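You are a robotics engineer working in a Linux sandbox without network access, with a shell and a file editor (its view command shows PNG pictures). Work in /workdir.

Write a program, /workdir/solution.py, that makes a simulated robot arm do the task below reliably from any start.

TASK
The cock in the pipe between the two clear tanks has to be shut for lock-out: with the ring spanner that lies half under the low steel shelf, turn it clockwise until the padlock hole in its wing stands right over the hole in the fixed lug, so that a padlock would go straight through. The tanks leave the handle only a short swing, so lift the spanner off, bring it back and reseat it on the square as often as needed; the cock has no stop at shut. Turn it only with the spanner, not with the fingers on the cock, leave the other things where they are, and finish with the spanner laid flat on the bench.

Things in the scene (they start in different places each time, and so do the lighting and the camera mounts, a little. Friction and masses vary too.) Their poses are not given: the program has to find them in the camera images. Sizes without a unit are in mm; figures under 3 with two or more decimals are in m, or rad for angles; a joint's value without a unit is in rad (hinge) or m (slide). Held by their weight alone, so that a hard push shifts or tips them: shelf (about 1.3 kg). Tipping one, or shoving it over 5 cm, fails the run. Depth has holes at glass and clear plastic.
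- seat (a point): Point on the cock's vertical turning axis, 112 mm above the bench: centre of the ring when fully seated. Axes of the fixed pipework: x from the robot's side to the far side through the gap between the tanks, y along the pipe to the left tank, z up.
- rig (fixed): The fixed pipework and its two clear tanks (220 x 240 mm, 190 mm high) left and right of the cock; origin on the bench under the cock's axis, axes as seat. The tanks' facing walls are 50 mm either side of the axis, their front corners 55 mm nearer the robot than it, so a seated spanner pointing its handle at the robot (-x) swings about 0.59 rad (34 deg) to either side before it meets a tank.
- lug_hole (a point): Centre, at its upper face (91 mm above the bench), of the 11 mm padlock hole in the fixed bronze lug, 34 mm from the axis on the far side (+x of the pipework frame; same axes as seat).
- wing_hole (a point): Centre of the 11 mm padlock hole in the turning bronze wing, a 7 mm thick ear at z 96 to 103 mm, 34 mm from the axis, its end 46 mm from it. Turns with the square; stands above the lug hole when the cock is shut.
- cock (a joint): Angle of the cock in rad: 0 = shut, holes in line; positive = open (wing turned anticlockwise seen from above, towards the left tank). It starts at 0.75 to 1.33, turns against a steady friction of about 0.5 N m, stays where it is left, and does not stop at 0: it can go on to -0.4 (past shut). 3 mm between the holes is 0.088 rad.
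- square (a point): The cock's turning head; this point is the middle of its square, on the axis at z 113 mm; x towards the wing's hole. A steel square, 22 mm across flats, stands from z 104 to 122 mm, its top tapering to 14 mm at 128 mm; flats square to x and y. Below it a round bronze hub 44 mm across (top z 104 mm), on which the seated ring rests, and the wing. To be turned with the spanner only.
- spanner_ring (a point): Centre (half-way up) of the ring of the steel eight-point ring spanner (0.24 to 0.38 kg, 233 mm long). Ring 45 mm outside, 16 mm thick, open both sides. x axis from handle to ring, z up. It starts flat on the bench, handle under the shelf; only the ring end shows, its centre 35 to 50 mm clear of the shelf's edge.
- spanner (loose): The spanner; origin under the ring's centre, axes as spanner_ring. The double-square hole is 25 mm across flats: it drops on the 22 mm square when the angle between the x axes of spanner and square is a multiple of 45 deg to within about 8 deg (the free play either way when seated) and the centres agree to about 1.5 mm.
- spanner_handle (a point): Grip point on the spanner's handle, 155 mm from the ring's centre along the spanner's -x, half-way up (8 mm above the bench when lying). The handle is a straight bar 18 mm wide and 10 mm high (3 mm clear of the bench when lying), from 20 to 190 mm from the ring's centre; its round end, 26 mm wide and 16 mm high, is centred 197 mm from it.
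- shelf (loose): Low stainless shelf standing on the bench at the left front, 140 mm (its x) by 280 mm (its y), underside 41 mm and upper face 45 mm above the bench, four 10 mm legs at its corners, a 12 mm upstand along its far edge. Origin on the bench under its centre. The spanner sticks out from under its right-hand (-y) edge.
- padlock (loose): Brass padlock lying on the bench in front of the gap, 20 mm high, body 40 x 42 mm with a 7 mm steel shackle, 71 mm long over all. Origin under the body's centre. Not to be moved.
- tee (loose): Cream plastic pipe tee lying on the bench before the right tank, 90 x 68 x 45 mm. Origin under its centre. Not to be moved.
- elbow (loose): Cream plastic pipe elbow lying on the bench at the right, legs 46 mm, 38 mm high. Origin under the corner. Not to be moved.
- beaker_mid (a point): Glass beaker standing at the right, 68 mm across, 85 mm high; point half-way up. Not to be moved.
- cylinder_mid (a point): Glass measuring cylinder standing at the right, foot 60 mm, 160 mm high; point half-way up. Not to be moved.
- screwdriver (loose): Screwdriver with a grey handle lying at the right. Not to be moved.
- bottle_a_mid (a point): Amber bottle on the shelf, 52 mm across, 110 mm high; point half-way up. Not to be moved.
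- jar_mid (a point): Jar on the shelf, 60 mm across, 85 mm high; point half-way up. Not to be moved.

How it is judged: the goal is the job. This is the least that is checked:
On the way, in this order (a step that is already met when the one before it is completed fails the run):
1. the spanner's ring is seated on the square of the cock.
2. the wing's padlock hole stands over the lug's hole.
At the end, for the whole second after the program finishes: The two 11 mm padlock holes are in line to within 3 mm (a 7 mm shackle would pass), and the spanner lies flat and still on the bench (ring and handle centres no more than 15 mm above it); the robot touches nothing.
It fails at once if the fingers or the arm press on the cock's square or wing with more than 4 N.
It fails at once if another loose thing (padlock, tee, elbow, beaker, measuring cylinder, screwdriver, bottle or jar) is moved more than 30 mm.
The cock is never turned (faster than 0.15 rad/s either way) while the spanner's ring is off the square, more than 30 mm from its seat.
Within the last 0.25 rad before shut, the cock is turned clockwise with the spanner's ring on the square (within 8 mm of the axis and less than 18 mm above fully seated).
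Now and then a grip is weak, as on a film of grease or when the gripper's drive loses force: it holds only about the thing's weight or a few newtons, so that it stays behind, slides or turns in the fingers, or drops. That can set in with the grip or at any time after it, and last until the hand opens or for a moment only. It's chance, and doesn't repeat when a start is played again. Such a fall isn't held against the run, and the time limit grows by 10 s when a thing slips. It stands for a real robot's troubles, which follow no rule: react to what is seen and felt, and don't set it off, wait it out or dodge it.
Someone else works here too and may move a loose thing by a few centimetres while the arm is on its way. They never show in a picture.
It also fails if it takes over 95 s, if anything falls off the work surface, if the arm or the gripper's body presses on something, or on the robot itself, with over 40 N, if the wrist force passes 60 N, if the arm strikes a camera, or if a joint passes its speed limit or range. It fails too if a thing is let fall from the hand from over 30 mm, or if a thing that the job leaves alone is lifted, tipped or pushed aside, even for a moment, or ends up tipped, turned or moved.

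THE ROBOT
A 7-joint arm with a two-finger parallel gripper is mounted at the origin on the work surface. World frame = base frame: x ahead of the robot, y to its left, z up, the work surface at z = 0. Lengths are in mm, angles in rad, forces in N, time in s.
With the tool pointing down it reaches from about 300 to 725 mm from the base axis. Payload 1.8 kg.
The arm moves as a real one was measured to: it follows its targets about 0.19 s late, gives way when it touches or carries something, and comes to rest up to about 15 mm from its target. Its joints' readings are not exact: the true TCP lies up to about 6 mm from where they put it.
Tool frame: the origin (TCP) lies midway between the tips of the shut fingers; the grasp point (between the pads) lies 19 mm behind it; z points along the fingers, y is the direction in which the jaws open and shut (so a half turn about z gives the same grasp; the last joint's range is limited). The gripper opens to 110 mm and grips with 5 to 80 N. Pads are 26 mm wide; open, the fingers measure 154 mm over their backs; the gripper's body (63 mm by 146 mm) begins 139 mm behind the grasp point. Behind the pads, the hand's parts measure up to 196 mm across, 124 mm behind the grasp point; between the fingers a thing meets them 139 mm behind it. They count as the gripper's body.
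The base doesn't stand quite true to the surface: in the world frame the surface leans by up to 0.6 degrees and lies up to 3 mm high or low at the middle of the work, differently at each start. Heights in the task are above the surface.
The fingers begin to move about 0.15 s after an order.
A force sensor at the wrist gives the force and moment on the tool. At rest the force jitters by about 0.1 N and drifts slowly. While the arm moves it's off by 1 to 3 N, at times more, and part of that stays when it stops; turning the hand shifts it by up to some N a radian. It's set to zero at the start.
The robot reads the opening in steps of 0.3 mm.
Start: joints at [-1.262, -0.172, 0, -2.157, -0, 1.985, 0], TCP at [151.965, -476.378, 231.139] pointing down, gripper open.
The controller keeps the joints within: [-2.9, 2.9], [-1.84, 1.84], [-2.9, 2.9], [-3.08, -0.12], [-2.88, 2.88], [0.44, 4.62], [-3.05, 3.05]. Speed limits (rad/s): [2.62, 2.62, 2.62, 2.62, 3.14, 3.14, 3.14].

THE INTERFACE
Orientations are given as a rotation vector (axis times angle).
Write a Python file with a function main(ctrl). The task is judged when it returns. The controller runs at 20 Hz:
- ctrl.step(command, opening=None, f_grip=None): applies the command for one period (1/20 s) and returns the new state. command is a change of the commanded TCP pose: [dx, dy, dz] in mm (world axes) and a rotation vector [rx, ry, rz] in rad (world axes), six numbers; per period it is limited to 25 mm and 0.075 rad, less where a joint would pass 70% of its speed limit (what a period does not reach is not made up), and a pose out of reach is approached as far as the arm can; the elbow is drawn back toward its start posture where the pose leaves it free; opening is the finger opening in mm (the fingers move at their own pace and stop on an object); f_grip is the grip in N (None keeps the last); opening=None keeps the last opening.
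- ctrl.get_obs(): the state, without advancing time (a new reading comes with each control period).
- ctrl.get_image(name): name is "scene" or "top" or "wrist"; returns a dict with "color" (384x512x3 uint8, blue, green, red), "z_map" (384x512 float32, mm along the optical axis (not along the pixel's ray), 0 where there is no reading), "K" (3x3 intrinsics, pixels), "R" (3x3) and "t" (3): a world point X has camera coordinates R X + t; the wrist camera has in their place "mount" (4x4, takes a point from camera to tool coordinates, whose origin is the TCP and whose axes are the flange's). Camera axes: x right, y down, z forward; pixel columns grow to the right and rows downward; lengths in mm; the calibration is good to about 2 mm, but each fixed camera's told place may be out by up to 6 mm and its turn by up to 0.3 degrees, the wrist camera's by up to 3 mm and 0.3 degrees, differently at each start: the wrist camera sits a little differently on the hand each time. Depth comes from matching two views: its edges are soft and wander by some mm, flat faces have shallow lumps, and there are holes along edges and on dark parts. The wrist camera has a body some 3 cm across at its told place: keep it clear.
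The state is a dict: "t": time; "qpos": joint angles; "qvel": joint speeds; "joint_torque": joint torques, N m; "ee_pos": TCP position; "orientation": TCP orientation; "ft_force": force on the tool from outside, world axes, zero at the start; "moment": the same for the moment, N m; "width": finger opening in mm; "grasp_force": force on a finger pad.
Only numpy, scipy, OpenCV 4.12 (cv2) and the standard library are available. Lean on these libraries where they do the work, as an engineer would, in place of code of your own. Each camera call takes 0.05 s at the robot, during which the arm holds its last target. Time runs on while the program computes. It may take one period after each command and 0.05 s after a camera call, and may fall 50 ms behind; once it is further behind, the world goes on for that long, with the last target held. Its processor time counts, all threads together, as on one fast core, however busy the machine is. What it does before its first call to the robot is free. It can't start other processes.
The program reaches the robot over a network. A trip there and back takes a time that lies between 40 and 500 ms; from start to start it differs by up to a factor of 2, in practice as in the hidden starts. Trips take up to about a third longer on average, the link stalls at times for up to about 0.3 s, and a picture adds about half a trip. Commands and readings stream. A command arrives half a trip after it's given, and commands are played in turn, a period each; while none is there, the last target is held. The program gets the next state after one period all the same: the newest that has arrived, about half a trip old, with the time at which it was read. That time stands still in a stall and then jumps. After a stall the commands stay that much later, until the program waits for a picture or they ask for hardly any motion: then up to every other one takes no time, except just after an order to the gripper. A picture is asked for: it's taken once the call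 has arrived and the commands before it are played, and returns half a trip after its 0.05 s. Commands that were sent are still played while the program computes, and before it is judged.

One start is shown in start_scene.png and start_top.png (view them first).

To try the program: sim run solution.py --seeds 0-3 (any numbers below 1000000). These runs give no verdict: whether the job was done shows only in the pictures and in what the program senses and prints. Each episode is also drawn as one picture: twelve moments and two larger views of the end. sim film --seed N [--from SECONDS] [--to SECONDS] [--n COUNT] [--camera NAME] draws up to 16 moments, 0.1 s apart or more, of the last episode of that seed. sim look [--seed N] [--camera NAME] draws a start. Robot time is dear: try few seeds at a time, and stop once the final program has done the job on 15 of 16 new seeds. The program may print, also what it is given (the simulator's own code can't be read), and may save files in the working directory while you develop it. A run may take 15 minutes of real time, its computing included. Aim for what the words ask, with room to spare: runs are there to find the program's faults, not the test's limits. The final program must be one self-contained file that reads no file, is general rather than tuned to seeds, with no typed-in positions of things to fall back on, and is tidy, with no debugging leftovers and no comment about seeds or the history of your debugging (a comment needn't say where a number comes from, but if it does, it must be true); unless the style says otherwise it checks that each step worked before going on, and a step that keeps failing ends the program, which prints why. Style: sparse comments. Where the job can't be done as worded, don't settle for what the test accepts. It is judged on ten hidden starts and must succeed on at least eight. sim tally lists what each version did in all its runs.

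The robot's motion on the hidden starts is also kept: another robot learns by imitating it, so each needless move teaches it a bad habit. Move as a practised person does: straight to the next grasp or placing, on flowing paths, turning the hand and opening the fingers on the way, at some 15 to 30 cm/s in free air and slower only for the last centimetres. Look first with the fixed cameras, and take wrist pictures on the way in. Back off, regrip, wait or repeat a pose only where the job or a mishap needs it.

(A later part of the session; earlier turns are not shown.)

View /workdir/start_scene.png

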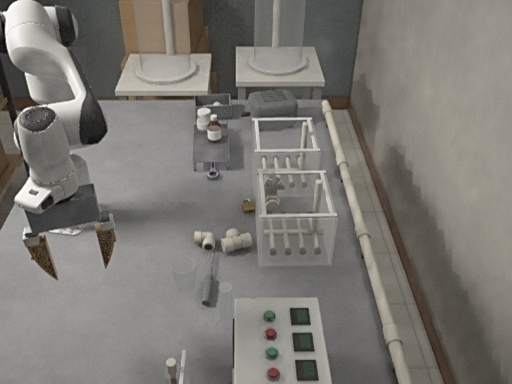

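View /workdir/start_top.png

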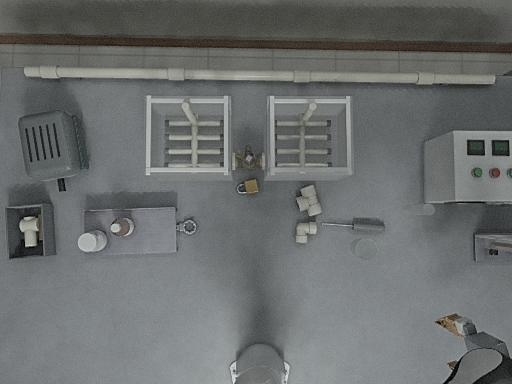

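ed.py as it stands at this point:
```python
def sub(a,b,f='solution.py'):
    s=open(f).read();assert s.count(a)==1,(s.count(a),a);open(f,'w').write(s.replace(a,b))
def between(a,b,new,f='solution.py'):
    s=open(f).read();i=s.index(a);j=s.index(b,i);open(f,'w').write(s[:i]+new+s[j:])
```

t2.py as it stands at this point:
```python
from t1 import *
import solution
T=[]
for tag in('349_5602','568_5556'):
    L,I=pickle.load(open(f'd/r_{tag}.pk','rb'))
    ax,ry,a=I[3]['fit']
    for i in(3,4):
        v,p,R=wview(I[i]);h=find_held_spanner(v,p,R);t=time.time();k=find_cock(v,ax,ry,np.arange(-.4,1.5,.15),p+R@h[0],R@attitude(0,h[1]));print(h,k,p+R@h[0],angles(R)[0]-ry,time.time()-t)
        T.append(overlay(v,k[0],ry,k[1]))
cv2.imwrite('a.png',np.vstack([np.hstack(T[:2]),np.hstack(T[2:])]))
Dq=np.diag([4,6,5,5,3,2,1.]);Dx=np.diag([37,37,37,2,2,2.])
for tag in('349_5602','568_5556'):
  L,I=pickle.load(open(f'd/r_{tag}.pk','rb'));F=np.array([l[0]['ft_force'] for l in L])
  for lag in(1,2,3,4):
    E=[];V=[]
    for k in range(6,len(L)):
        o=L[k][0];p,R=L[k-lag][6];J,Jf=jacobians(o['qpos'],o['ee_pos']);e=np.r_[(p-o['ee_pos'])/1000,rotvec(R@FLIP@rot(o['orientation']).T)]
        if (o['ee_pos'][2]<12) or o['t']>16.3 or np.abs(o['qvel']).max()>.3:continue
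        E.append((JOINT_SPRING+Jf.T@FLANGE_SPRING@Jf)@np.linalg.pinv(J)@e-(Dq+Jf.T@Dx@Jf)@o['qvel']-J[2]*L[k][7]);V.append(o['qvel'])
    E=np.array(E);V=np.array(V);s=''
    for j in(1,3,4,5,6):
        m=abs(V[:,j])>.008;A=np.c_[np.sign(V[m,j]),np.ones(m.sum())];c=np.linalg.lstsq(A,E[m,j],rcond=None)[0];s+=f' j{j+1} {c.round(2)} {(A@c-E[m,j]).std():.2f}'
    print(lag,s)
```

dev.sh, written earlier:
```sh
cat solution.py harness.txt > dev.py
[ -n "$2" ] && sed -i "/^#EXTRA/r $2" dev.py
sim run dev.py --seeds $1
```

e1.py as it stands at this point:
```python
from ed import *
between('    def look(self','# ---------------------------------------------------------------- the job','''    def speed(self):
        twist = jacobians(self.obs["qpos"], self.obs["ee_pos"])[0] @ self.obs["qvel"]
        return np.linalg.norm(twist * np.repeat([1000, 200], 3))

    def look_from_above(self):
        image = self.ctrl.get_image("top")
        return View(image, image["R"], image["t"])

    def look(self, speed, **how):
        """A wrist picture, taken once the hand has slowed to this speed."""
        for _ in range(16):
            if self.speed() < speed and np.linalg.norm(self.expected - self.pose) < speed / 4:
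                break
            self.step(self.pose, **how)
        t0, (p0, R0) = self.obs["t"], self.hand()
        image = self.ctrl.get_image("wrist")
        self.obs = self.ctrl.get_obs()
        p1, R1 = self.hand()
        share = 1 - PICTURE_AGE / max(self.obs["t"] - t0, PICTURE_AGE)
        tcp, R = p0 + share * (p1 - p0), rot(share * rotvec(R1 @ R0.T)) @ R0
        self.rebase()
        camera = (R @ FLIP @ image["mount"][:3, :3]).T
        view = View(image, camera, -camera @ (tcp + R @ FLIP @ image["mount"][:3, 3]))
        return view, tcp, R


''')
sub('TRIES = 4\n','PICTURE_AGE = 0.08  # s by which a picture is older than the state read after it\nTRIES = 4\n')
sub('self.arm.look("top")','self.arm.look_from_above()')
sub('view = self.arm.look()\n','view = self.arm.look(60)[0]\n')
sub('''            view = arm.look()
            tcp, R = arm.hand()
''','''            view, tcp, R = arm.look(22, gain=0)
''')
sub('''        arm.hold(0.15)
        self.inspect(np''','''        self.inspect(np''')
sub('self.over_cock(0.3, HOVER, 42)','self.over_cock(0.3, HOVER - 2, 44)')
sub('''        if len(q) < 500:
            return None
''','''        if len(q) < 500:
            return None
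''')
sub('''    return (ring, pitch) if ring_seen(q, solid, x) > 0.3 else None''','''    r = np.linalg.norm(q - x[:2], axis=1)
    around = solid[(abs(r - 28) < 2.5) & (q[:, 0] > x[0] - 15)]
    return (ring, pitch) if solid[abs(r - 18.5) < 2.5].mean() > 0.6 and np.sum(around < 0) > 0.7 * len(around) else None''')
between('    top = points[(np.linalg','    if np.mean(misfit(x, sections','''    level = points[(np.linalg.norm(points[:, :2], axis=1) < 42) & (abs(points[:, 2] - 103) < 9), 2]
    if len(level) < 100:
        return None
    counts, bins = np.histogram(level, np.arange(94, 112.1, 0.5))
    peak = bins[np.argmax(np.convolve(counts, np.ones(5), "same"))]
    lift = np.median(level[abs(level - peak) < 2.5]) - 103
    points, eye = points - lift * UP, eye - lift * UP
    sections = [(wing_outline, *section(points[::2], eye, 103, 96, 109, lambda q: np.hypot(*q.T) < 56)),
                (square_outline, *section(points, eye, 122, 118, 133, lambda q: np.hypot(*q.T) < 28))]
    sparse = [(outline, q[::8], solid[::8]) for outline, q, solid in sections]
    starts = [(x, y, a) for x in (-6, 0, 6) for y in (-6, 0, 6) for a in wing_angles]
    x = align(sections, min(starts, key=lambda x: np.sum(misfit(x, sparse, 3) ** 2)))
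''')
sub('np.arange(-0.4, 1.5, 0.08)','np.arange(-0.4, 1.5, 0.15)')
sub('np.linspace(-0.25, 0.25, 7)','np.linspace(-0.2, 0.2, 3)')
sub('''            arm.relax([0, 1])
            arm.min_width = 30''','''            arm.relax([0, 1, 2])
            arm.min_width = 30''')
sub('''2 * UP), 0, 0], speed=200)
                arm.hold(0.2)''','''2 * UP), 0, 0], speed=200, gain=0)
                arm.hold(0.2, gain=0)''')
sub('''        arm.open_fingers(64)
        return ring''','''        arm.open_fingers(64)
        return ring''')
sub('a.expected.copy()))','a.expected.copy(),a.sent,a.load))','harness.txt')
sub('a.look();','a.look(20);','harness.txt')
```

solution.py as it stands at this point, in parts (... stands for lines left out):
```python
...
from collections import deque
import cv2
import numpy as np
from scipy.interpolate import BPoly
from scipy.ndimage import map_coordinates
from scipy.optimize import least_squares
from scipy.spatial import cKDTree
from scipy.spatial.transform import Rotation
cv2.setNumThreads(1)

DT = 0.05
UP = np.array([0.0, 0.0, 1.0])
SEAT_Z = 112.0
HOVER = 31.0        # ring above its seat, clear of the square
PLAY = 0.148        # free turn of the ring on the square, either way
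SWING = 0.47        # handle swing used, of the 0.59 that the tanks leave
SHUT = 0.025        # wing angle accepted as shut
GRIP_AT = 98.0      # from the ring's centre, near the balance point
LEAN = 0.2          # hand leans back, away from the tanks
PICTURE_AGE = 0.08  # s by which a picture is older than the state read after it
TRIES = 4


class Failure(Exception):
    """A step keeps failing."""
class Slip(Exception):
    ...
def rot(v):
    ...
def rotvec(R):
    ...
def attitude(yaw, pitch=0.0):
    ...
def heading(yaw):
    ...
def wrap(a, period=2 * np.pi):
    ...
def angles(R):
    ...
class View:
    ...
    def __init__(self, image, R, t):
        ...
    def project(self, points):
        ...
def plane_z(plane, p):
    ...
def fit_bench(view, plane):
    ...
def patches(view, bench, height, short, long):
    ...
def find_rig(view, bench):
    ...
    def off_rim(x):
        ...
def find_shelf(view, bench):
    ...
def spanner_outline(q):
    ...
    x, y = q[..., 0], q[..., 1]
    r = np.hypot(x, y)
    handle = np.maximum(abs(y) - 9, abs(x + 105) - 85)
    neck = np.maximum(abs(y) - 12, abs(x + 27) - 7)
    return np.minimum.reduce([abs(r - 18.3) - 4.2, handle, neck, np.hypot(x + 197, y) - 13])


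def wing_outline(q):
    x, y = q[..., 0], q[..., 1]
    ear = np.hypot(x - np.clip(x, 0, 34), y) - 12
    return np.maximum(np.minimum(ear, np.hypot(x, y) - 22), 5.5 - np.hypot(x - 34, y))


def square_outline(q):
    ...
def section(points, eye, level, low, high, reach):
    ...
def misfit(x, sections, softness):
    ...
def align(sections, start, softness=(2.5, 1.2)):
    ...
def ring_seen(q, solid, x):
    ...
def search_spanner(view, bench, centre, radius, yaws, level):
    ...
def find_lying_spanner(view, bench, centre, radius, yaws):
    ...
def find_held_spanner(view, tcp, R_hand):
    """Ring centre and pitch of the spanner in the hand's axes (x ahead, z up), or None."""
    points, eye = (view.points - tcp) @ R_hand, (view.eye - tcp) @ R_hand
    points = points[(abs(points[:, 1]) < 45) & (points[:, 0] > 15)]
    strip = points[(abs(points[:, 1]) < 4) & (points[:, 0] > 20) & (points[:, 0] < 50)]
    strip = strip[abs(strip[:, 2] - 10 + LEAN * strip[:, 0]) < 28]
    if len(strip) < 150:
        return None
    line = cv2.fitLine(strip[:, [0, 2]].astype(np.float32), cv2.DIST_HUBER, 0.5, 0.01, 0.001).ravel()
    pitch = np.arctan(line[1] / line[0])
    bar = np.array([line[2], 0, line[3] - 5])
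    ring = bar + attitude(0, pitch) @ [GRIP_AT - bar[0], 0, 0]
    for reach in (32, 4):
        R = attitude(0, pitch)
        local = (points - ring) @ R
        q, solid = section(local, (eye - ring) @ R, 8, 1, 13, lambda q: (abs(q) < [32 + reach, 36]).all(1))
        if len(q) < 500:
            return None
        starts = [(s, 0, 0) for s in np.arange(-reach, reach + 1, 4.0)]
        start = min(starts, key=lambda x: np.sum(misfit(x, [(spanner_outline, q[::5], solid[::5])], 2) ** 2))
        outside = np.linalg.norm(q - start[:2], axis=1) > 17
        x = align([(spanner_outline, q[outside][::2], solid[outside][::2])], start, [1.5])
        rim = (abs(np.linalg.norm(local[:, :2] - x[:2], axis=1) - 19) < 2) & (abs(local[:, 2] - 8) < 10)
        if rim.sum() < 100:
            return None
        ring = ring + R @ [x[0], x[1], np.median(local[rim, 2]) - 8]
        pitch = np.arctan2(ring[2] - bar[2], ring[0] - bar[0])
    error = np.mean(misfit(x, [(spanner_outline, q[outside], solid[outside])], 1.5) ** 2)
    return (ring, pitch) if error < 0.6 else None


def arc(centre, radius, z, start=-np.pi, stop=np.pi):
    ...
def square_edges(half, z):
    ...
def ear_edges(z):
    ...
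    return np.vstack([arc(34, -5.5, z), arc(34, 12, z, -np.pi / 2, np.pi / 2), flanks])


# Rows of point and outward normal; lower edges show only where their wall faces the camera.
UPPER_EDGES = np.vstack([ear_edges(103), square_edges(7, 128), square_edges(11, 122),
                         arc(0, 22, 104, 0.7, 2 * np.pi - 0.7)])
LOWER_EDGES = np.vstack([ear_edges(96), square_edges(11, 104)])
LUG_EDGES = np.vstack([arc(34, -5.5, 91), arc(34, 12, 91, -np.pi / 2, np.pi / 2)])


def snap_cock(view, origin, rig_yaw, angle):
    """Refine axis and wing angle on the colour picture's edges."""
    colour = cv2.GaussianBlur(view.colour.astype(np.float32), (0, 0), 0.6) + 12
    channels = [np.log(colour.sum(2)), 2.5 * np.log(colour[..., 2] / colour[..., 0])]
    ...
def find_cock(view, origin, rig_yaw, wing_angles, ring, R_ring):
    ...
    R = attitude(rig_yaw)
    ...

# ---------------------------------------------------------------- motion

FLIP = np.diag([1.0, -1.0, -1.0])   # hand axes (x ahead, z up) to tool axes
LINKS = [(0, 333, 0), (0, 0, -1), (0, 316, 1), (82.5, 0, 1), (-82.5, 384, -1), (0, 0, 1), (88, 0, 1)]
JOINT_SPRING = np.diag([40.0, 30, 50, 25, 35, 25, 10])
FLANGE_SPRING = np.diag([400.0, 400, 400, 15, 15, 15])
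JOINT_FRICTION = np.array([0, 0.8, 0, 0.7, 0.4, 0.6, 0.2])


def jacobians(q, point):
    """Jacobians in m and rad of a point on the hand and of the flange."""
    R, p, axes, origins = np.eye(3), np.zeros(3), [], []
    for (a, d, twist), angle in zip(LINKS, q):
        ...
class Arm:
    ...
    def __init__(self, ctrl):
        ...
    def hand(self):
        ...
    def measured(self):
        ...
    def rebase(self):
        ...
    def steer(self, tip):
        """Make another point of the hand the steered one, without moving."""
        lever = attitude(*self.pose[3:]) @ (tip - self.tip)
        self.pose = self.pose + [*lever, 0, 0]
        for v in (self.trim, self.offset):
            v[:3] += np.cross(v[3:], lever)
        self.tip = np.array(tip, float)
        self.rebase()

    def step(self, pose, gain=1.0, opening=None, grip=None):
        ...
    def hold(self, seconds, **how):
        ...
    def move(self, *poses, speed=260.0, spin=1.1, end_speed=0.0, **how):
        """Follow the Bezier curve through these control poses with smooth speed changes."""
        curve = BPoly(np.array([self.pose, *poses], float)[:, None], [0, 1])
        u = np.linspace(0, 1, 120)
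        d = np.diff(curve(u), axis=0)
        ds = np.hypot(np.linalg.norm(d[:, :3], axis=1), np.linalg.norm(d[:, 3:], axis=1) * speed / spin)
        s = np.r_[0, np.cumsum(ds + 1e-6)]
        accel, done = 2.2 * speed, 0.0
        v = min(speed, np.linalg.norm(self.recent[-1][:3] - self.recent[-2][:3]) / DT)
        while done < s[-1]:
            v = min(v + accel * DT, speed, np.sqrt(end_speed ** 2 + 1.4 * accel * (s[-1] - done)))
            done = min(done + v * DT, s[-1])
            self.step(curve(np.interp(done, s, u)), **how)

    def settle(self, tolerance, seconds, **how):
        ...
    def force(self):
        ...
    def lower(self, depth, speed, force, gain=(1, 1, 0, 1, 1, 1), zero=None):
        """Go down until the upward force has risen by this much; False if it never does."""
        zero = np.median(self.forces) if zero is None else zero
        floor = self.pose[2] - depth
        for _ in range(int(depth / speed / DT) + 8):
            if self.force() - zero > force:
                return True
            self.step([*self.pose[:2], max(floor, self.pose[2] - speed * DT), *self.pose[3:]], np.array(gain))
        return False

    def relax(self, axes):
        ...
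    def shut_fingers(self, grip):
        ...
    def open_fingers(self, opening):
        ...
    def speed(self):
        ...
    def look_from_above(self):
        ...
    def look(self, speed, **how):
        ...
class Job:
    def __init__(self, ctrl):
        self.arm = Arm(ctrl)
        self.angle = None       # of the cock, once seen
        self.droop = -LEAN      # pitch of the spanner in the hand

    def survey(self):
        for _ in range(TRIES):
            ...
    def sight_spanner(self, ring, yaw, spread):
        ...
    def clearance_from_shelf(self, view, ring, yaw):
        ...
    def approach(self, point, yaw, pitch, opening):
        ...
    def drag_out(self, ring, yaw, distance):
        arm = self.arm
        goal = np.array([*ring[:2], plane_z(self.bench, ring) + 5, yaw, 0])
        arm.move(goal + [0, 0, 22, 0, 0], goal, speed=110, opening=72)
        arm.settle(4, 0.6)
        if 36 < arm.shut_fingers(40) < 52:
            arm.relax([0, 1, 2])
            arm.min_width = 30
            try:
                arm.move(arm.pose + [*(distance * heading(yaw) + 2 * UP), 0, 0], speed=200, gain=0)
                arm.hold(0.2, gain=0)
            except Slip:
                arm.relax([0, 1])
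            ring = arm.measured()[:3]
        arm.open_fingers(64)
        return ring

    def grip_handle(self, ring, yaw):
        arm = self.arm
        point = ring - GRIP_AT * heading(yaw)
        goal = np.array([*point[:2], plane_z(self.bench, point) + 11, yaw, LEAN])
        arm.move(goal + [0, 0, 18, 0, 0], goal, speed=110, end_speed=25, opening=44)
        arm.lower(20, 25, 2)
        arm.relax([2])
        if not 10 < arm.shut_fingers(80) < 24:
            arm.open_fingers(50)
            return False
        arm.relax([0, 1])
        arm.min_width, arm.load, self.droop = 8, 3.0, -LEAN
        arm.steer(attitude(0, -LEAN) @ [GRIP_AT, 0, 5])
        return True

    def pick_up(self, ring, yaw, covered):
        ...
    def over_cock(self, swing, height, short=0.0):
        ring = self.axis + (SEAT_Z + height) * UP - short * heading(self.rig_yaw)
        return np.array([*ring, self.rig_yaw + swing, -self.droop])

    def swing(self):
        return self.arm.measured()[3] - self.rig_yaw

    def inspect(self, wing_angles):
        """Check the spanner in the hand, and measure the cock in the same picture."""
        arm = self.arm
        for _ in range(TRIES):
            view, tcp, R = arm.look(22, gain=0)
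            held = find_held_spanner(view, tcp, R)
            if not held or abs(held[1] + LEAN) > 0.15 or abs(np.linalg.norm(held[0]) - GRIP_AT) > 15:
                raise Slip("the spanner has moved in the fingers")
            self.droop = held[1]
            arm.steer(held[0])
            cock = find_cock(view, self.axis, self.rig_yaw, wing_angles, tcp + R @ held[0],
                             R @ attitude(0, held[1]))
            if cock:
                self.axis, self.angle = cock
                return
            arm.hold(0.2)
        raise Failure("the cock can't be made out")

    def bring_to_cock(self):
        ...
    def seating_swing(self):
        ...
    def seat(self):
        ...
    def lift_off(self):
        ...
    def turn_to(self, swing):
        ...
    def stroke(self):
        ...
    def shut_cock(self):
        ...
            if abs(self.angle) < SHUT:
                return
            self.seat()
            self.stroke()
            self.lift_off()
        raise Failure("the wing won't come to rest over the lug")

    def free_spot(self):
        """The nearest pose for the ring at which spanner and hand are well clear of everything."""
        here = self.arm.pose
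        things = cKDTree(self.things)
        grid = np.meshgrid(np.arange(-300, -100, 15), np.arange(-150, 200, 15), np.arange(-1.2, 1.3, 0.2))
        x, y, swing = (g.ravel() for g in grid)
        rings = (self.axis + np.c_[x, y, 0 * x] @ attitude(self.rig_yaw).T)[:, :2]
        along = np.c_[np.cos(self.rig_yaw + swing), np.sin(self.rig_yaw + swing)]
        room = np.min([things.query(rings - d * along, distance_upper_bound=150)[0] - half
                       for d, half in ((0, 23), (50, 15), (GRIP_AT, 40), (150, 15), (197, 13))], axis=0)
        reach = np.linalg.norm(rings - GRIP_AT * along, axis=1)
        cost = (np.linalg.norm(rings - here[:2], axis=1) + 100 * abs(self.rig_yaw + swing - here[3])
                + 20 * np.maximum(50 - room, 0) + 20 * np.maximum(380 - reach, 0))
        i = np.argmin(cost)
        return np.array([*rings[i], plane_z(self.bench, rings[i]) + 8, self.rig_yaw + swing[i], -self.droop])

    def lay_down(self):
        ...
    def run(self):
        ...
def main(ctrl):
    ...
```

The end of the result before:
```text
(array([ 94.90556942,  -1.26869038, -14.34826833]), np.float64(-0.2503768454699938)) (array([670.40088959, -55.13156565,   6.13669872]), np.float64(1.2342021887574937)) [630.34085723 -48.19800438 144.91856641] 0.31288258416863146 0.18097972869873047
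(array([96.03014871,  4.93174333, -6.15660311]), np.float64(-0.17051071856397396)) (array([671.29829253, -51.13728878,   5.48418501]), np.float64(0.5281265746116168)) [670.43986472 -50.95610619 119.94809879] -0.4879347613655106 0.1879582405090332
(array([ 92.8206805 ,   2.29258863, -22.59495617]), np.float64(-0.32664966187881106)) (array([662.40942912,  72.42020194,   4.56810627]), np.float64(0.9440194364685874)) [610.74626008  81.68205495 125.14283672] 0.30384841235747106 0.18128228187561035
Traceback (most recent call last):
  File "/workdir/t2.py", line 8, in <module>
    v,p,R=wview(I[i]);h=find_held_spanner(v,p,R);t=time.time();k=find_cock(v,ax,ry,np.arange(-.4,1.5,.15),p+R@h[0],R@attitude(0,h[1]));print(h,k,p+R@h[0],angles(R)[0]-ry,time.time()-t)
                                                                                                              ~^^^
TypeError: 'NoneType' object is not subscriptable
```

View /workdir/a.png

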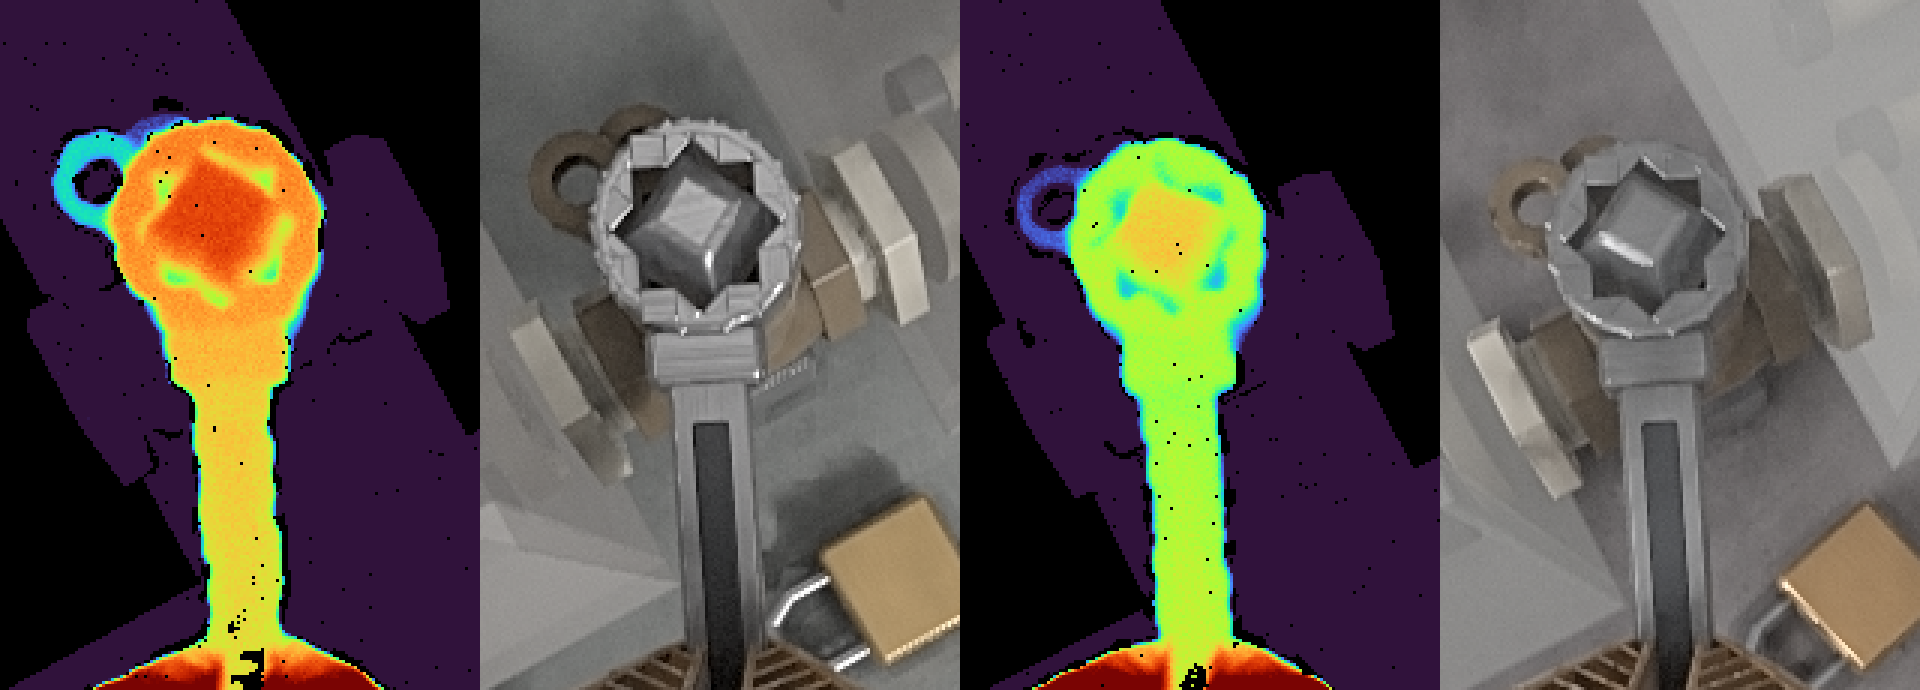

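```bash
cd /workdir; cat > e3.py <<'E'
from ed import *
between('        starts = [(s, 0, 0)','        rim = (abs','''        starts = [(s, t, 0) for s in np.arange(-reach, reach + 1, 4.0) for t in (-5, 0, 5)]
        start = min(starts, key=lambda x: np.sum(misfit(x, [(held_outline, q[::7], solid[::7])], 2) ** 2))
        x = align([(held_outline, q[::2], solid[::2])], start, [1.5])
''')
sub('''    error = np.mean(misfit(x, [(spanner_outline, q[outside], solid[outside])], 1.5) ** 2)
    return (ring, pitch) if error < 0.6 else None''','''    error = misfit(x, [(held_outline, q, solid)], 1.5)[np.linalg.norm(q - x[:2], axis=1) > 16]
    return (ring, pitch) if np.mean(error ** 2) < 0.5 else None''')
sub('''def wing_outline(q):''','''def held_outline(q):
    """The same, but undecided in the ring's hole, which the square may fill."""
    return np.where(np.hypot(*q.T) < 14.1, 0, spanner_outline(q))


def wing_outline(q):''')
E
python3 e3.py; python3 t2.py
```

View /workdir/a.png

```text
(array([ 94.68060688,  -1.25928619, -14.33546449]), np.float64(-0.251078635343603)) (array([670.36095062, -55.10970787,   6.13669872]), np.float64(1.2330847268474805)) [630.12099738 -48.23593167 144.885647  ] 0.31288258416863146 0.19845938682556152
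(array([95.92859211,  4.76948839, -6.14644891]), np.float64(-0.17062789206093426)) (array([671.32581572, -51.14823799,   5.48418501]), np.float64(0.5296408825394977)) [670.26602152 -51.03536563 119.93260697] -0.4879347613655106 0.14847421646118164
(array([ 92.39276923,   1.77816041, -22.50403338]), np.float64(-0.32749335429009013)) (array([662.61101306,  72.22680798,   4.56810627]), np.float64(0.9552827499356075)) [610.53805567  81.0397438  125.15277255] 0.30384841235747106 0.15883374214172363
(array([ 94.19549439,   7.85345585, -16.17827667]), np.float64(-0.2513512316907216)) (array([665.65725633,  74.67528353,   2.67760776]), np.float64(0.6004020787717071)) [664.0343836   75.43311191 117.59824986] -0.46503114281169267 0.14380717277526855
1  j2 [ 3.23 -1.66] 1.72 j4 [ 1.62 -0.84] 1.05 j5 [ 1.22 -0.13] 0.35 j6 [ 0.96 -0.24] 0.15 j7 [0.52 0.07] 0.38
2  j2 [ 2.43 -1.23] 1.30 j4 [ 1.28 -0.54] 0.75 j5 [ 1.11 -0.11] 0.23 j6 [ 0.88 -0.22] 0.10 j7 [0.43 0.08] 0.20
3  j2 [ 1.65 -0.87] 0.92 j4 [ 0.91 -0.24] 0.55 j5 [ 0.99 -0.08] 0.16 j6 [ 0.79 -0.2 ] 0.08 j7 [0.35 0.1 ] 0.07
4  j2 [ 0.91 -0.56] 0.62 j4 [0.54 0.08] 0.48 j5 [ 0.87 -0.04] 0.15 j6 [ 0.68 -0.17] 0.11 j7 [0.28 0.11] 0.09
1  j2 [ 2.77 -1.43] 1.06 j4 [ 1.5  -0.88] 0.64 j5 [ 1.1  -0.14] 0.24 j6 [ 0.99 -0.22] 0.26 j7 [0.4  0.17] 0.12
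2  j2 [ 1.99 -0.97] 0.78 j4 [ 1.14 -0.58] 0.41 j5 [ 0.95 -0.13] 0.14 j6 [ 0.83 -0.23] 0.09 j7 [0.36 0.13] 0.05
3  j2 [ 1.28 -0.58] 0.59 j4 [ 0.78 -0.3 ] 0.34 j5 [ 0.81 -0.11] 0.12 j6 [ 0.67 -0.24] 0.15 j7 [0.32 0.09] 0.03
4  j2 [ 0.63 -0.28] 0.60 j4 [ 0.44 -0.04] 0.44 j5 [ 0.67 -0.09] 0.17 j6 [ 0.49 -0.25] 0.32 j7 [0.27 0.06] 0.09
```

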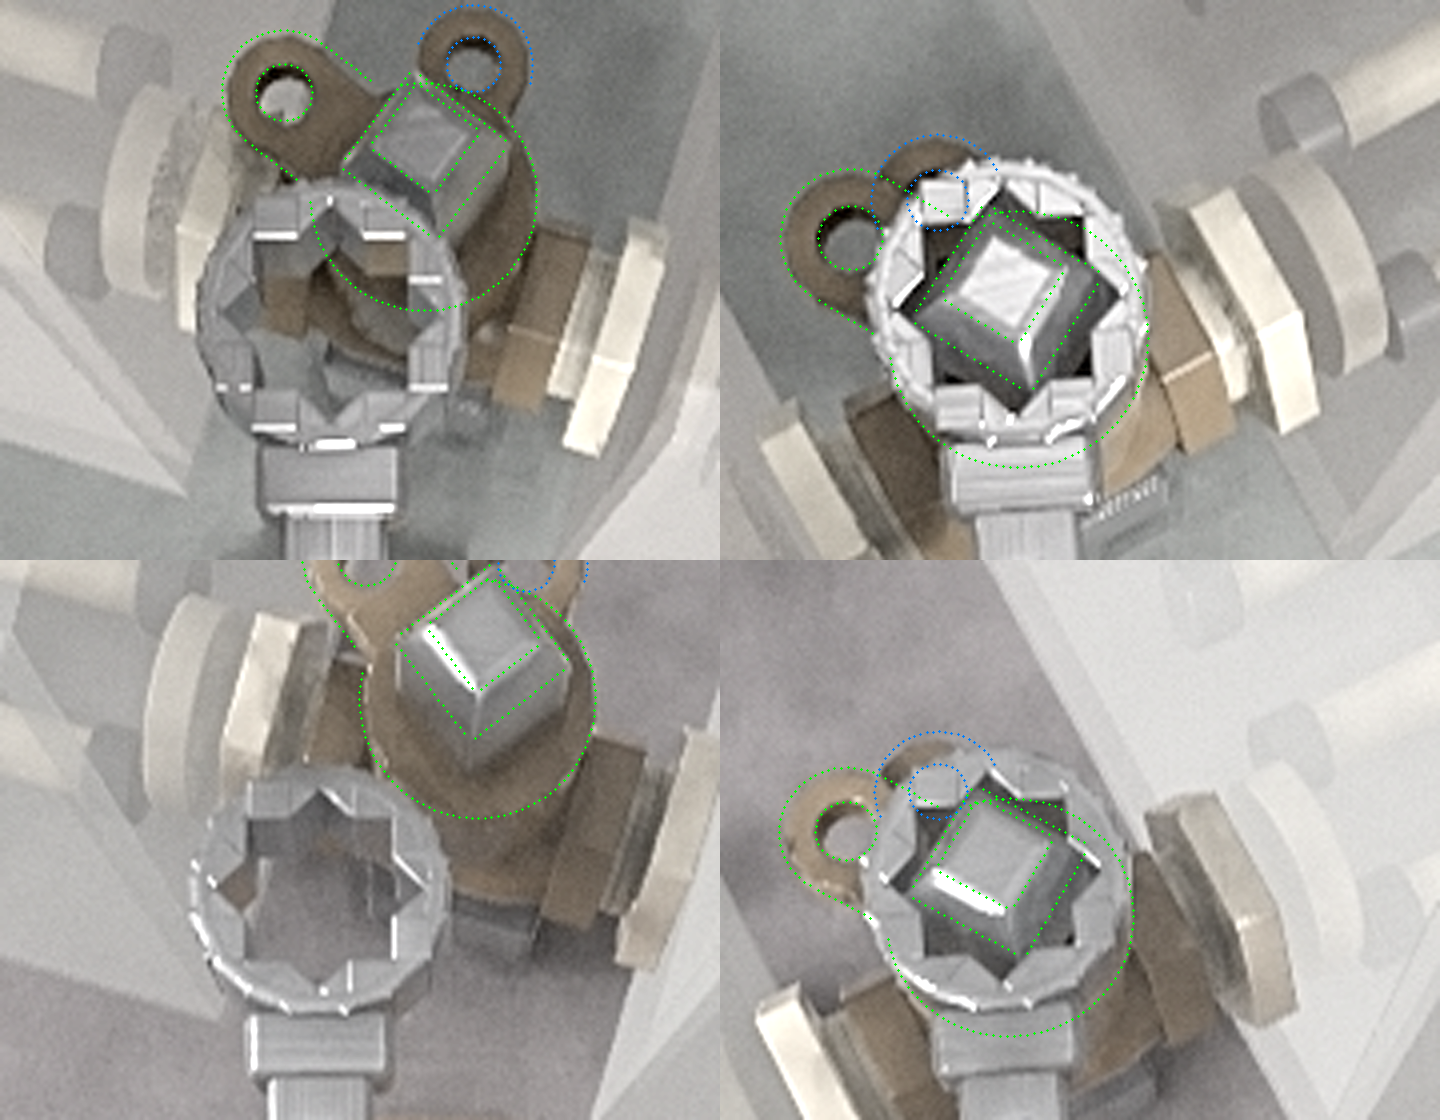

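```bash
cd /workdir; cat > e4.py <<'E'
from ed import *
sub('GRIP_AT = 98.0 ','GRIP_AT = 100.0')
sub('LEAN = 0.2 ','LEAN = 0.12')
sub('SHUT = 0.025','SHUT = 0.035')
sub('SWING = 0.47        # handle swing used, of the 0.59 that the tanks leave','FLEX = 0.05         # the spanner gives this much in the pads while it drives the cock\nSWING = 0.46        # handle swing used, of the 0.59 that the tanks leave')
sub('[0, 0.8, 0, 0.7, 0.4, 0.6, 0.2]','[0, 0.95, 0, 0.72, 0.5, 0.66, 0.26]')
sub('arc(34, 12, 91,','arc(34, 11, 91,')
sub('''        v = min(speed, np.linalg.norm(self.recent[-1][:3] - self.recent[-2][:3]) / DT)''','''        v = min(speed, length(self.recent[-1] - self.recent[-2]) / DT)''')
sub('''        curve = BPoly(''','''        def length(d):
            return np.linalg.norm(d * np.repeat([1, speed / spin], [3, 2]), axis=-1)

        curve = BPoly(''')
sub('''        d = np.diff(curve(u), axis=0)
        ds = np.hypot(np.linalg.norm(d[:, :3], axis=1), np.linalg.norm(d[:, 3:], axis=1) * speed / spin)
        s = np.r_[0, np.cumsum(ds + 1e-6)]''','''        s = np.r_[0, np.cumsum(length(np.diff(curve(u), axis=0)) + 1e-6)]''')
sub('plane_z(self.bench, ring) + 5, yaw, 0]','plane_z(self.bench, ring) + 6, yaw, 0]')
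sub('if not 10 < arm.shut_fingers(80) < 24','if not 7 < arm.shut_fingers(80) < 24')
sub('arm.min_width, arm.load, self.droop = 8,','arm.min_width, arm.load, self.droop = 5,')
sub('[GRIP_AT, 0, 5]','[GRIP_AT, 0, 8]')
sub('''        self.droop = -LEAN      # pitch of the spanner in the hand
''','''        self.droop = -LEAN      # pitch of the spanner in the hand
        self.slack = PLAY + FLEX
        self.seated = False
''')
between('    def inspect(self','    def free_spot','''    def check_grip(self):
        """A wrist picture and the ring's pose in it, if the spanner is still well held."""
        arm = self.arm
        view, tcp, R = arm.look(22, gain=0 if self.seated else 1)
        held = find_held_spanner(view, tcp, R)
        if not held:
            raise Slip("the spanner is not seen in the fingers")
        ring, self.droop = held
        arm.steer([ring[0], arm.tip[1] if self.seated else ring[1], ring[2]])
        if abs(self.droop + LEAN) > 0.17 or not -14 < ring[0] - GRIP_AT < 25:
            raise Slip("the spanner has moved in the fingers")
        return view, tcp + R @ ring, R @ attitude(0, self.droop)

    def inspect(self, wing_angles):
        """Measure the cock, and the spanner in the same picture."""
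        for _ in range(TRIES):
            view, ring, R = self.check_grip()
            cock = find_cock(view, self.axis, self.rig_yaw, wing_angles, ring, R)
            if cock:
                self.angle = cock[1]
                if not self.seated:
                    self.axis = cock[0]
                return
        raise Failure("the cock can't be made out")

    def bring_to_cock(self):
        arm = self.arm
        goal = self.over_cock(0.3, HOVER, 40)
        lifted, lined_up = arm.pose + [0, 0, 110, 0, 0], self.over_cock(0.3, HOVER + 8, 130)
        arm.move(lifted, lined_up, goal, speed=240, end_speed=20)
        self.inspect(np.arange(-0.4, 1.5, 0.15))

    def seating_swing(self):
        """The fit of ring and square that leaves the most useful stroke."""
        swing = self.angle - np.pi / 4 * np.ceil((self.angle - SWING - 0.09) / (np.pi / 4))
        return min(swing, SWING)

    def seat(self, look):
        arm = self.arm
        for _ in range(TRIES):
            swing = self.seating_swing()
            arm.move(self.over_cock(swing, HOVER), self.over_cock(swing, HOVER - 2), speed=130, spin=1.0)
            if look:
                self.check_grip()
                arm.move(self.over_cock(swing, HOVER - 3), speed=60)
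            arm.settle(1.5, 1.5)
            arm.lower(HOVER - 3, 40, 3.2, gain=(0.5, 0.5, 0, 1, 1, 1))
            self.seated = True
            if arm.measured()[2] - self.axis[2] < SEAT_Z + 7:
                arm.relax([0, 1])
                return
            self.lift_off()
            arm.move(self.over_cock(0.3, HOVER, 40), speed=120)
            self.inspect([self.angle])
            look = False
        raise Failure("the ring won't seat on the square")

    def lift_off(self):
        """Ease the ring back into its free play and raise it clear of the square."""
        arm = self.arm
        free = wrap(self.angle - self.swing(), np.pi / 4)
        clear = arm.pose + [0, 0, 0, free, 0]
        clear[2] = self.axis[2] + SEAT_Z + HOVER
        arm.move(arm.pose + [0, 0, 0, 0.8 * free, 0], clear, speed=90, spin=0.8, end_speed=35,
                 gain=np.array([0, 0, 1, 0, 0, 1]))
        for _ in range(20):
            if arm.measured()[2] > clear[2] - 14:
                break
            arm.step(arm.pose)
        self.seated = False

    def turn_to(self, swing):
        arm, gain = self.arm, np.array([0, 0, 0, 0, 0, 1])
        goal = arm.pose.copy()
        goal[3] = self.rig_yaw + swing
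        arm.move(goal, speed=70, spin=0.65, gain=gain)
        for _ in range(20):
            if abs(self.swing() - swing) < 0.012:
                break
            arm.step(goal, gain)

    def stroke(self):
        """Turn towards shut as far as the tanks allow."""
        fit = np.pi / 4 * round((self.angle - self.swing()) / (np.pi / 4))
        for _ in range(TRIES):
            way = np.sign(self.angle)
            swing = way * (0.008 - self.slack) - fit
            self.turn_to(np.clip(swing, -SWING - FLEX, SWING + FLEX))
            self.inspect(self.swing() + fit + way * self.slack + np.array([-0.15, 0, 0.15]))
            slack = way * (self.angle - self.swing() - fit)
            if slack > PLAY + FLEX + 0.12:
                raise Slip("the cock does not follow the hand")
            self.slack = max(slack, PLAY)
            if abs(self.angle) < SHUT or abs(swing) > SWING + FLEX:
                return

    def shut_cock(self):
        for strokes in range(TRIES):
            self.seat(look=strokes > 0)
            self.stroke()
            self.lift_off()
            if abs(self.angle) < SHUT:
                return
        raise Failure("the wing won't come to rest over the lug")

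''')
sub('''        lever = attitude(*self.pose[3:]) @ (tip - self.tip)''','''        lever = attitude(*self.pose[3:]) @ np.subtract(tip, self.tip)''')
sub('''        for _ in range(int(depth / speed / DT) + 8):''','''        for _ in range(int(depth / speed / DT) + 5):''')
sub("'inspect sight","'inspect check_grip sight",'harness.txt')
sub("        elif name=='sight_spanner'","        elif name=='check_grip': x=f'tip {arm.tip.round(1)} droop {s.droop:.3f} ring-axis {(r[1]-s.axis).round(1)}'\n        elif name=='sight_spanner'",'harness.txt')
sub(""" tip {arm.tip.round(1)} droop {s.droop:.3f} ring-axis {(arm.measured()[:3]-s.axis).round(1)}";""",""" slack {wrap(s.angle-s.swing(),np.pi/4):.3f}";""",'harness.txt')
E
python3 e4.py; sh dev.sh 2-4
```

```text
seed 2: ran (34.04 s, 0.81 s of it while the program computed)
  peaks (forces smoothed over 0.04 s; joint_speed as a share of its limit): {'wrist_N': 9.17, 'joint_speed': 0.46}
  printed:
      4.2 sight_spanner err [-2.7 -0.  -8.7] [-0.004 -0.016] Fz -1.2 w 72.1 (array([441.9, 229.9,  11.8]), -1.617)
      4.2 clearance_from_shelf err [-2.7 -0.  -8.7] [-0.004 -0.016] Fz -1.2 w 72.1 43.342735994922194 z-bench 38.0 gf 0
      5.1 settle err [ 1.2  0.2 10.7] [-0.003 -0.002] Fz -0.5 w 72.1 
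      5.6 shut_fingers err [-0.4 -0.4 -1.6] [0.    0.004] Fz 4.2 w 41.8 41.756 z-bench 4.4 gf 40
      7.5 drag_out err [-1.2 -0.4 -2.3] [-0.002  0.008] Fz -0.2 w 58.7 
      8.8 sight_spanner err [-1.5  4.1  1. ] [ 0.002 -0.004] Fz 0.0 w 49.9 (array([431.4,  39.4,   9.7]), -1.624)
      8.8 clearance_from_shelf err [-1.5  4.1  1. ] [ 0.002 -0.004] Fz 0.0 w 49.9 inf z-bench 56.6 gf 0
     10.4 lower err [0.2 0.2 6.6] [-0.  0.] Fz 5.6 w 44.1 True z-bench -1.2 gf 3
     10.9 shut_fingers err [2.3 0.6 0.4] [-0.001  0.001] Fz 3.4 w 14.6 14.6 z-bench -0.8 gf 81
     14.0 check_grip err [ 3.9  4.4 -3.5] [ 0.01  -0.001] Fz -1.7 w 14.6 tip [98.5 -0.7 -4.3] droop -0.137 ring-axis [-37.2   5.7 139. ]
     14.0 inspect err [ 3.9  4.4 -3.5] [ 0.01  -0.001] Fz -1.7 w 14.6 axis [647.3 -51.2   2.4] ang 1.100 sw 0.310 slack 0.005
     15.2 settle err [-0.1 -1.3 -2.4] [-0.    -0.008] Fz -3.0 w 14.6 
     16.1 lower err [-0.4  0.3 -0.1] [ 0.    -0.001] Fz -2.7 w 14.6 False z-bench 104.5 gf 80
     16.1 seat err [ 0.   0.  -0.1] [ 0.    -0.001] Fz -2.7 w 14.6 
     18.2 turn_to err [-0.4  2.8 -0.4] [ 0.01  -0.006] Fz -1.2 w 14.6 
     18.3 check_grip err [-0.4  2.8 -0.4] [ 0.004 -0.006] Fz -1.2 w 14.6 tip [98.6 -0.7 -4.8] droop -0.141 ring-axis [  0.    4.  112.2]
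     18.3 inspect err [-0.4  2.8 -0.4] [ 0.004 -0.006] Fz -1.2 w 14.6 axis [647.3 -51.2   2.4] ang 0.484 sw -0.506 slack 0.205
     19.3 lift_off err [  1.5   2.7 -12.6] [-0.038 -0.   ] Fz -3.0 w 14.6 
     21.5 check_grip err [ 4.2  0.6 -3.3] [ 0.028 -0.006] Fz -2.9 w 14.6 tip [98.6 -1.2 -5.7] droop -0.151 ring-axis [  5.   -0.3 137.6]
     22.2 settle err [ 1.1  0.8 -1.9] [ 0.009 -0.007] Fz -2.5 w 14.6 
     23.1 lower err [-1.3  0.3  2.4] [-0.006 -0.   ] Fz -3.0 w 14.6 False z-bench 106.0 gf 80
     23.1 seat err [0.  0.  2.4] [-0.006 -0.   ] Fz -3.0 w 14.6 
     24.9 turn_to err [0.3 0.8 1.9] [0.011 0.006] Fz -5.9 w 14.6 
     25.1 check_grip err [0.3 0.8 1.9] [0.005 0.006] Fz -5.9 w 14.6 tip [98.1 -1.2 -7.4] droop -0.169 ring-axis [ -0.7   3.2 112.1]
     25.1 inspect err [0.3 0.8 1.9] [0.005 0.006] Fz -5.9 w 14.6 axis [647.3 -51.2   2.4] ang 0.012 sw -0.192 slack 0.204
     26.0 lift_off err [ -0.4   0.5 -12.8] [-0.038  0.001] Fz -3.5 w 14.6 
     28.4 lower err [ 2.5  2.7 10.2] [-0.001 -0.001] Fz 1.3 w 14.6 True z-bench -0.4 gf 83
     29.5 lay_down err [ -0.1  -4.6 -17. ] [ 0.    -0.006] Fz 0.4 w 44.1 
     29.8 sight_spanner err [ 1.6 -1.9  4.5] [0.002 0.011] Fz 1.0 w 44.1 (array([525.4,  49.7,   9.9]), -0.084)
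    shut: the holes are 0.4 mm apart and the spanner lies on the bench
    END 29.8167
    saved 224_5630
seed 3: ran (33.72 s, 0.67 s of it while the program computed)
  peaks (forces smoothed over 0.04 s; joint_speed as a share of its limit): {'wrist_N': 9.68, 'joint_speed': 0.47}
  printed:
      4.2 sight_spanner err [-2.7 -0.  -8.6] [-0.004 -0.018] Fz -1.0 w 72.1 (array([437.7, 240.3,   8.4]), -1.526)
      4.2 clearance_from_shelf err [-2.7 -0.  -8.6] [-0.004 -0.018] Fz -1.0 w 72.1 46.3988141695288 z-bench 46.0 gf 0
      5.2 settle err [ 0.7 -0.1  9.7] [-0.002 -0.002] Fz -0.3 w 72.1 
      5.7 shut_fingers err [-0.6  0.1 -2.9] [0.002 0.003] Fz 3.9 w 42.0 42.048 z-bench 3.1 gf 40
      7.6 drag_out err [ 0.2  1.1 -2.1] [-0.001  0.006] Fz -0.6 w 58.7 
      8.9 sight_spanner err [-2.   4.7  1.1] [ 0.001 -0.   ] Fz 0.2 w 49.9 (array([447.2,  53.8,   6.9]), -1.526)
      8.9 clearance_from_shelf err [-2.   4.7  1.1] [ 0.001 -0.   ] Fz 0.2 w 49.9 inf z-bench 56.9 gf 0
     10.6 lower err [0.2 0.4 6.9] [-0.     0.001] Fz 5.8 w 44.1 True z-bench -0.9 gf 3
     11.1 shut_fingers err [2.9 0.9 0.4] [-0.     0.001] Fz 3.4 w 14.6 14.6 z-bench -0.5 gf 81
     14.3 check_grip err [-1.7  2.  -6.7] [ 0.004 -0.024] Fz -3.8 w 14.6 tip [98.5 -0.5 -4.8] droop -0.147 ring-axis [-42.3   1.  135. ]
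     14.3 inspect err [-1.7  2.  -6.7] [ 0.004 -0.024] Fz -3.8 w 14.6 axis [637.3 -59.7   2.9] ang 0.895 sw 0.304 slack -0.194
     15.7 settle err [-1.2  0.5 -2.4] [ 0.002 -0.006] Fz -3.7 w 14.6 
     16.6 lower err [-0.6 -0.7  1.1] [-0.002 -0.001] Fz -3.9 w 14.6 False z-bench 107.4 gf 80
     16.6 seat err [0.  0.  1.1] [-0.002 -0.001] Fz -3.9 w 14.6 
     18.4 turn_to err [ 0.3  0.9 -1.2] [ 0.011 -0.003] Fz -3.3 w 14.6 
     18.5 check_grip err [ 0.3  0.9 -1.2] [ 0.006 -0.003] Fz -3.3 w 14.6 tip [98.8 -0.5 -4.9] droop -0.148 ring-axis [  0.7   1.6 111.7]
     18.5 inspect err [ 0.3  0.9 -1.2] [ 0.006 -0.003] Fz -3.3 w 14.6 axis [637.3 -59.7   2.9] ang 0.483 sw -0.504 slack 0.202
     19.5 lift_off err [  0.5   0.1 -10.7] [-0.035 -0.003] Fz -4.4 w 14.6 
     21.2 check_grip err [ 2.1 -0.8 -3. ] [-0.003 -0.006] Fz -3.8 w 14.6 tip [98.7 -0.7 -4.8] droop -0.148 ring-axis [  1.7  -1.7 138.7]
     22.1 settle err [ 1.5 -0.1 -0.9] [ 0.    -0.002] Fz -3.9 w 14.6 
     23.0 lower err [-1.4  0.   3.5] [-0.001  0.   ] Fz -3.6 w 14.6 False z-bench 108.5 gf 80
     23.0 seat err [0.  0.  3.5] [-0.001  0.   ] Fz -3.6 w 14.6 
     24.8 turn_to err [ 1.1 -0.6  0.2] [ 0.009 -0.   ] Fz -5.4 w 14.6 
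     24.9 check_grip err [ 1.1 -0.6  0.3] [ 0.005 -0.   ] Fz -5.4 w 14.6 tip [98.6 -0.7 -5.5] droop -0.154 ring-axis [ -0.    1.1 111.6]
     24.9 inspect err [ 1.1 -0.6  0.3] [ 0.005 -0.   ] Fz -5.4 w 14.6 axis [637.3 -59.7   2.9] ang 0.012 sw -0.189 slack 0.201
     25.9 lift_off err [ -0.1  -1.1 -13.9] [-0.044  0.   ] Fz -3.3 w 14.6 
     28.2 lower err [ 4.7  0.5 12.5] [-0.004  0.004] Fz 0.4 w 14.6 True z-bench 0.6 gf 81
     29.3 lay_down err [ -1.3   0.5 -14.7] [-0.001 -0.009] Fz 0.9 w 44.1 
     29.6 sight_spanner err [1.5 0.2 6.1] [-0.002  0.012] Fz 1.0 w 44.1 (array([507.6,  -2.5,   7.5]), 0.008)
    shut: the holes are 0.4 mm apart and the spanner lies on the bench
    END 29.6417
    saved 448_5394
seed 4: ran (30.57 s, 0.81 s of it while the program computed)
  peaks (forces smoothed over 0.04 s; joint_speed as a share of its limit): {'wrist_N': 30.73, 'joint_speed': 0.47}
  printed:
      4.5 sight_spanner err [-1.5  2.2 -7.2] [-0.001 -0.02 ] Fz -1.2 w 72.1 (array([450.6, 264. ,  11.5]), -1.491)
      4.5 clearance_from_shelf err [-1.5  2.2 -7.2] [-0.001 -0.02 ] Fz -1.2 w 72.1 38.86271053376624 z-bench 42.4 gf 0
      5.5 settle err [ 1.  -0.   7.8] [-0.004 -0.005] Fz -0.5 w 72.1 
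      6.0 shut_fingers err [ 0.3  0.  -4.1] [0.004 0.004] Fz 3.9 w 42.0 42.048 z-bench 1.9 gf 40
      7.9 drag_out err [ 0.9  0.5 -1.8] [0.    0.006] Fz -0.1 w 51.4 
      9.1 sight_spanner err [-2.5  4.5 -0.3] [ 0.003 -0.006] Fz 0.6 w 49.9 (array([469. ,  70.1,  11.6]), -1.495)
      9.1 clearance_from_shelf err [-2.5  4.5 -0.3] [ 0.003 -0.006] Fz 0.6 w 49.9 inf z-bench 54.8 gf 0
     10.6 lower err [0.  0.1 5.4] [-0.  0.] Fz 3.6 w 44.1 True z-bench 1.4 gf 3
     11.1 shut_fingers err [1.9 0.6 0.2] [0.    0.002] Fz 3.8 w 14.6 14.6 z-bench 1.7 gf 81
     14.1 check_grip err [ 0.2  0.8 -5.6] [ 0.003 -0.014] Fz -3.1 w 14.6 tip [97.9 -0.3 -6.8] droop -0.144 ring-axis [-40.9   3.4 134.4]
     14.1 inspect err [ 0.2  0.8 -5.6] [ 0.003 -0.014] Fz -3.1 w 14.6 axis [692.1  -9.    4.7] ang -0.505 sw 0.303 slack -0.022
     15.3 settle err [-1.  -0.  -0.2] [ 0.001 -0.002] Fz -2.9 w 14.6 
     16.2 lower err [-0.8  0.4 -0.7] [ 0.001 -0.003] Fz -3.2 w 14.6 False z-bench 106.2 gf 80
     16.2 seat err [ 0.   0.  -0.7] [ 0.001 -0.003] Fz -3.2 w 14.6 
     17.2 turn_to err [-1.  -1.  -1.5] [-0.009  0.001] Fz -1.9 w 14.6 
     17.4 check_grip err [-1.1 -0.7 -1.4] [-0.005  0.   ] Fz -1.9 w 14.6 tip [98.1 -0.3 -6.4] droop -0.139 ring-axis [ -1.4  -1.  111.9]
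     17.4 inspect err [-1.1 -0.7 -1.4] [-0.005  0.   ] Fz -1.9 w 14.6 axis [692.1  -9.    4.7] ang -0.360 sw 0.505 slack -0.079
     18.3 lift_off err [ -1.    0.2 -11.5] [0.008 0.002] Fz -3.9 w 14.6 
     18.6 check_grip err [0.9 3.9 5.5] [0.004 0.011] Fz -1.9 w 14.6 tip [98.5 -0.3 -6.8] droop -0.141 ring-axis [  1.2   4.2 146.4]
     19.0 settle err [0.3 1.3 2.8] [0.001 0.002] Fz -2.5 w 14.6 
     19.9 lower err [-0.7 -0.5 -0.6] [-0.002 -0.003] Fz -2.7 w 14.6 False z-bench 105.3 gf 80
     19.9 seat err [ 0.   0.  -0.6] [-0.002 -0.003] Fz -2.7 w 14.6 
     20.5 turn_to err [-0.4 -0.2 -1.4] [-0.011 -0.   ] Fz -2.4 w 14.6 
     20.7 check_grip err [-0.5  0.1 -1.6] [-0.003 -0.002] Fz -2.2 w 14.6 tip [98.2 -0.3 -6.5] droop -0.140 ring-axis [ -1.4  -0.9 110.7]
     20.7 inspect err [-0.5  0.1 -1.6] [-0.003 -0.002] Fz -2.2 w 14.6 axis [692.1  -9.    4.7] ang 0.014 sw 0.507 slack 0.292
     22.8 lift_off err [ -8.    8.4 -27.2] [-0.096 -0.008] Fz -27.7 w 14.6 
     25.3 lower err [ 6.  -2.4 25.7] [-0.001  0.006] Fz -0.1 w 14.6 True z-bench 11.4 gf 80
     26.4 lay_down err [-0.4  2.2  0.4] [ 0.004 -0.   ] Fz 0.1 w 44.1 
     26.6 sight_spanner err [ 2.3  0.7 15.4] [0.002 0.005] Fz 0.9 w 44.1 (array([560.2,  76.2,  10.5]), 0.693)
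    shut: the holes are 0.5 mm apart and the spanner lies on the bench
    END 26.6417
    saved 449_5628
seed 2 drawn, picture: /workdir/pics/film_13_2.png
seed 3 drawn, picture: /workdir/pics/film_13_3.png
seed 4 drawn, picture: /workdir/pics/film_13_4.png
3 run
```

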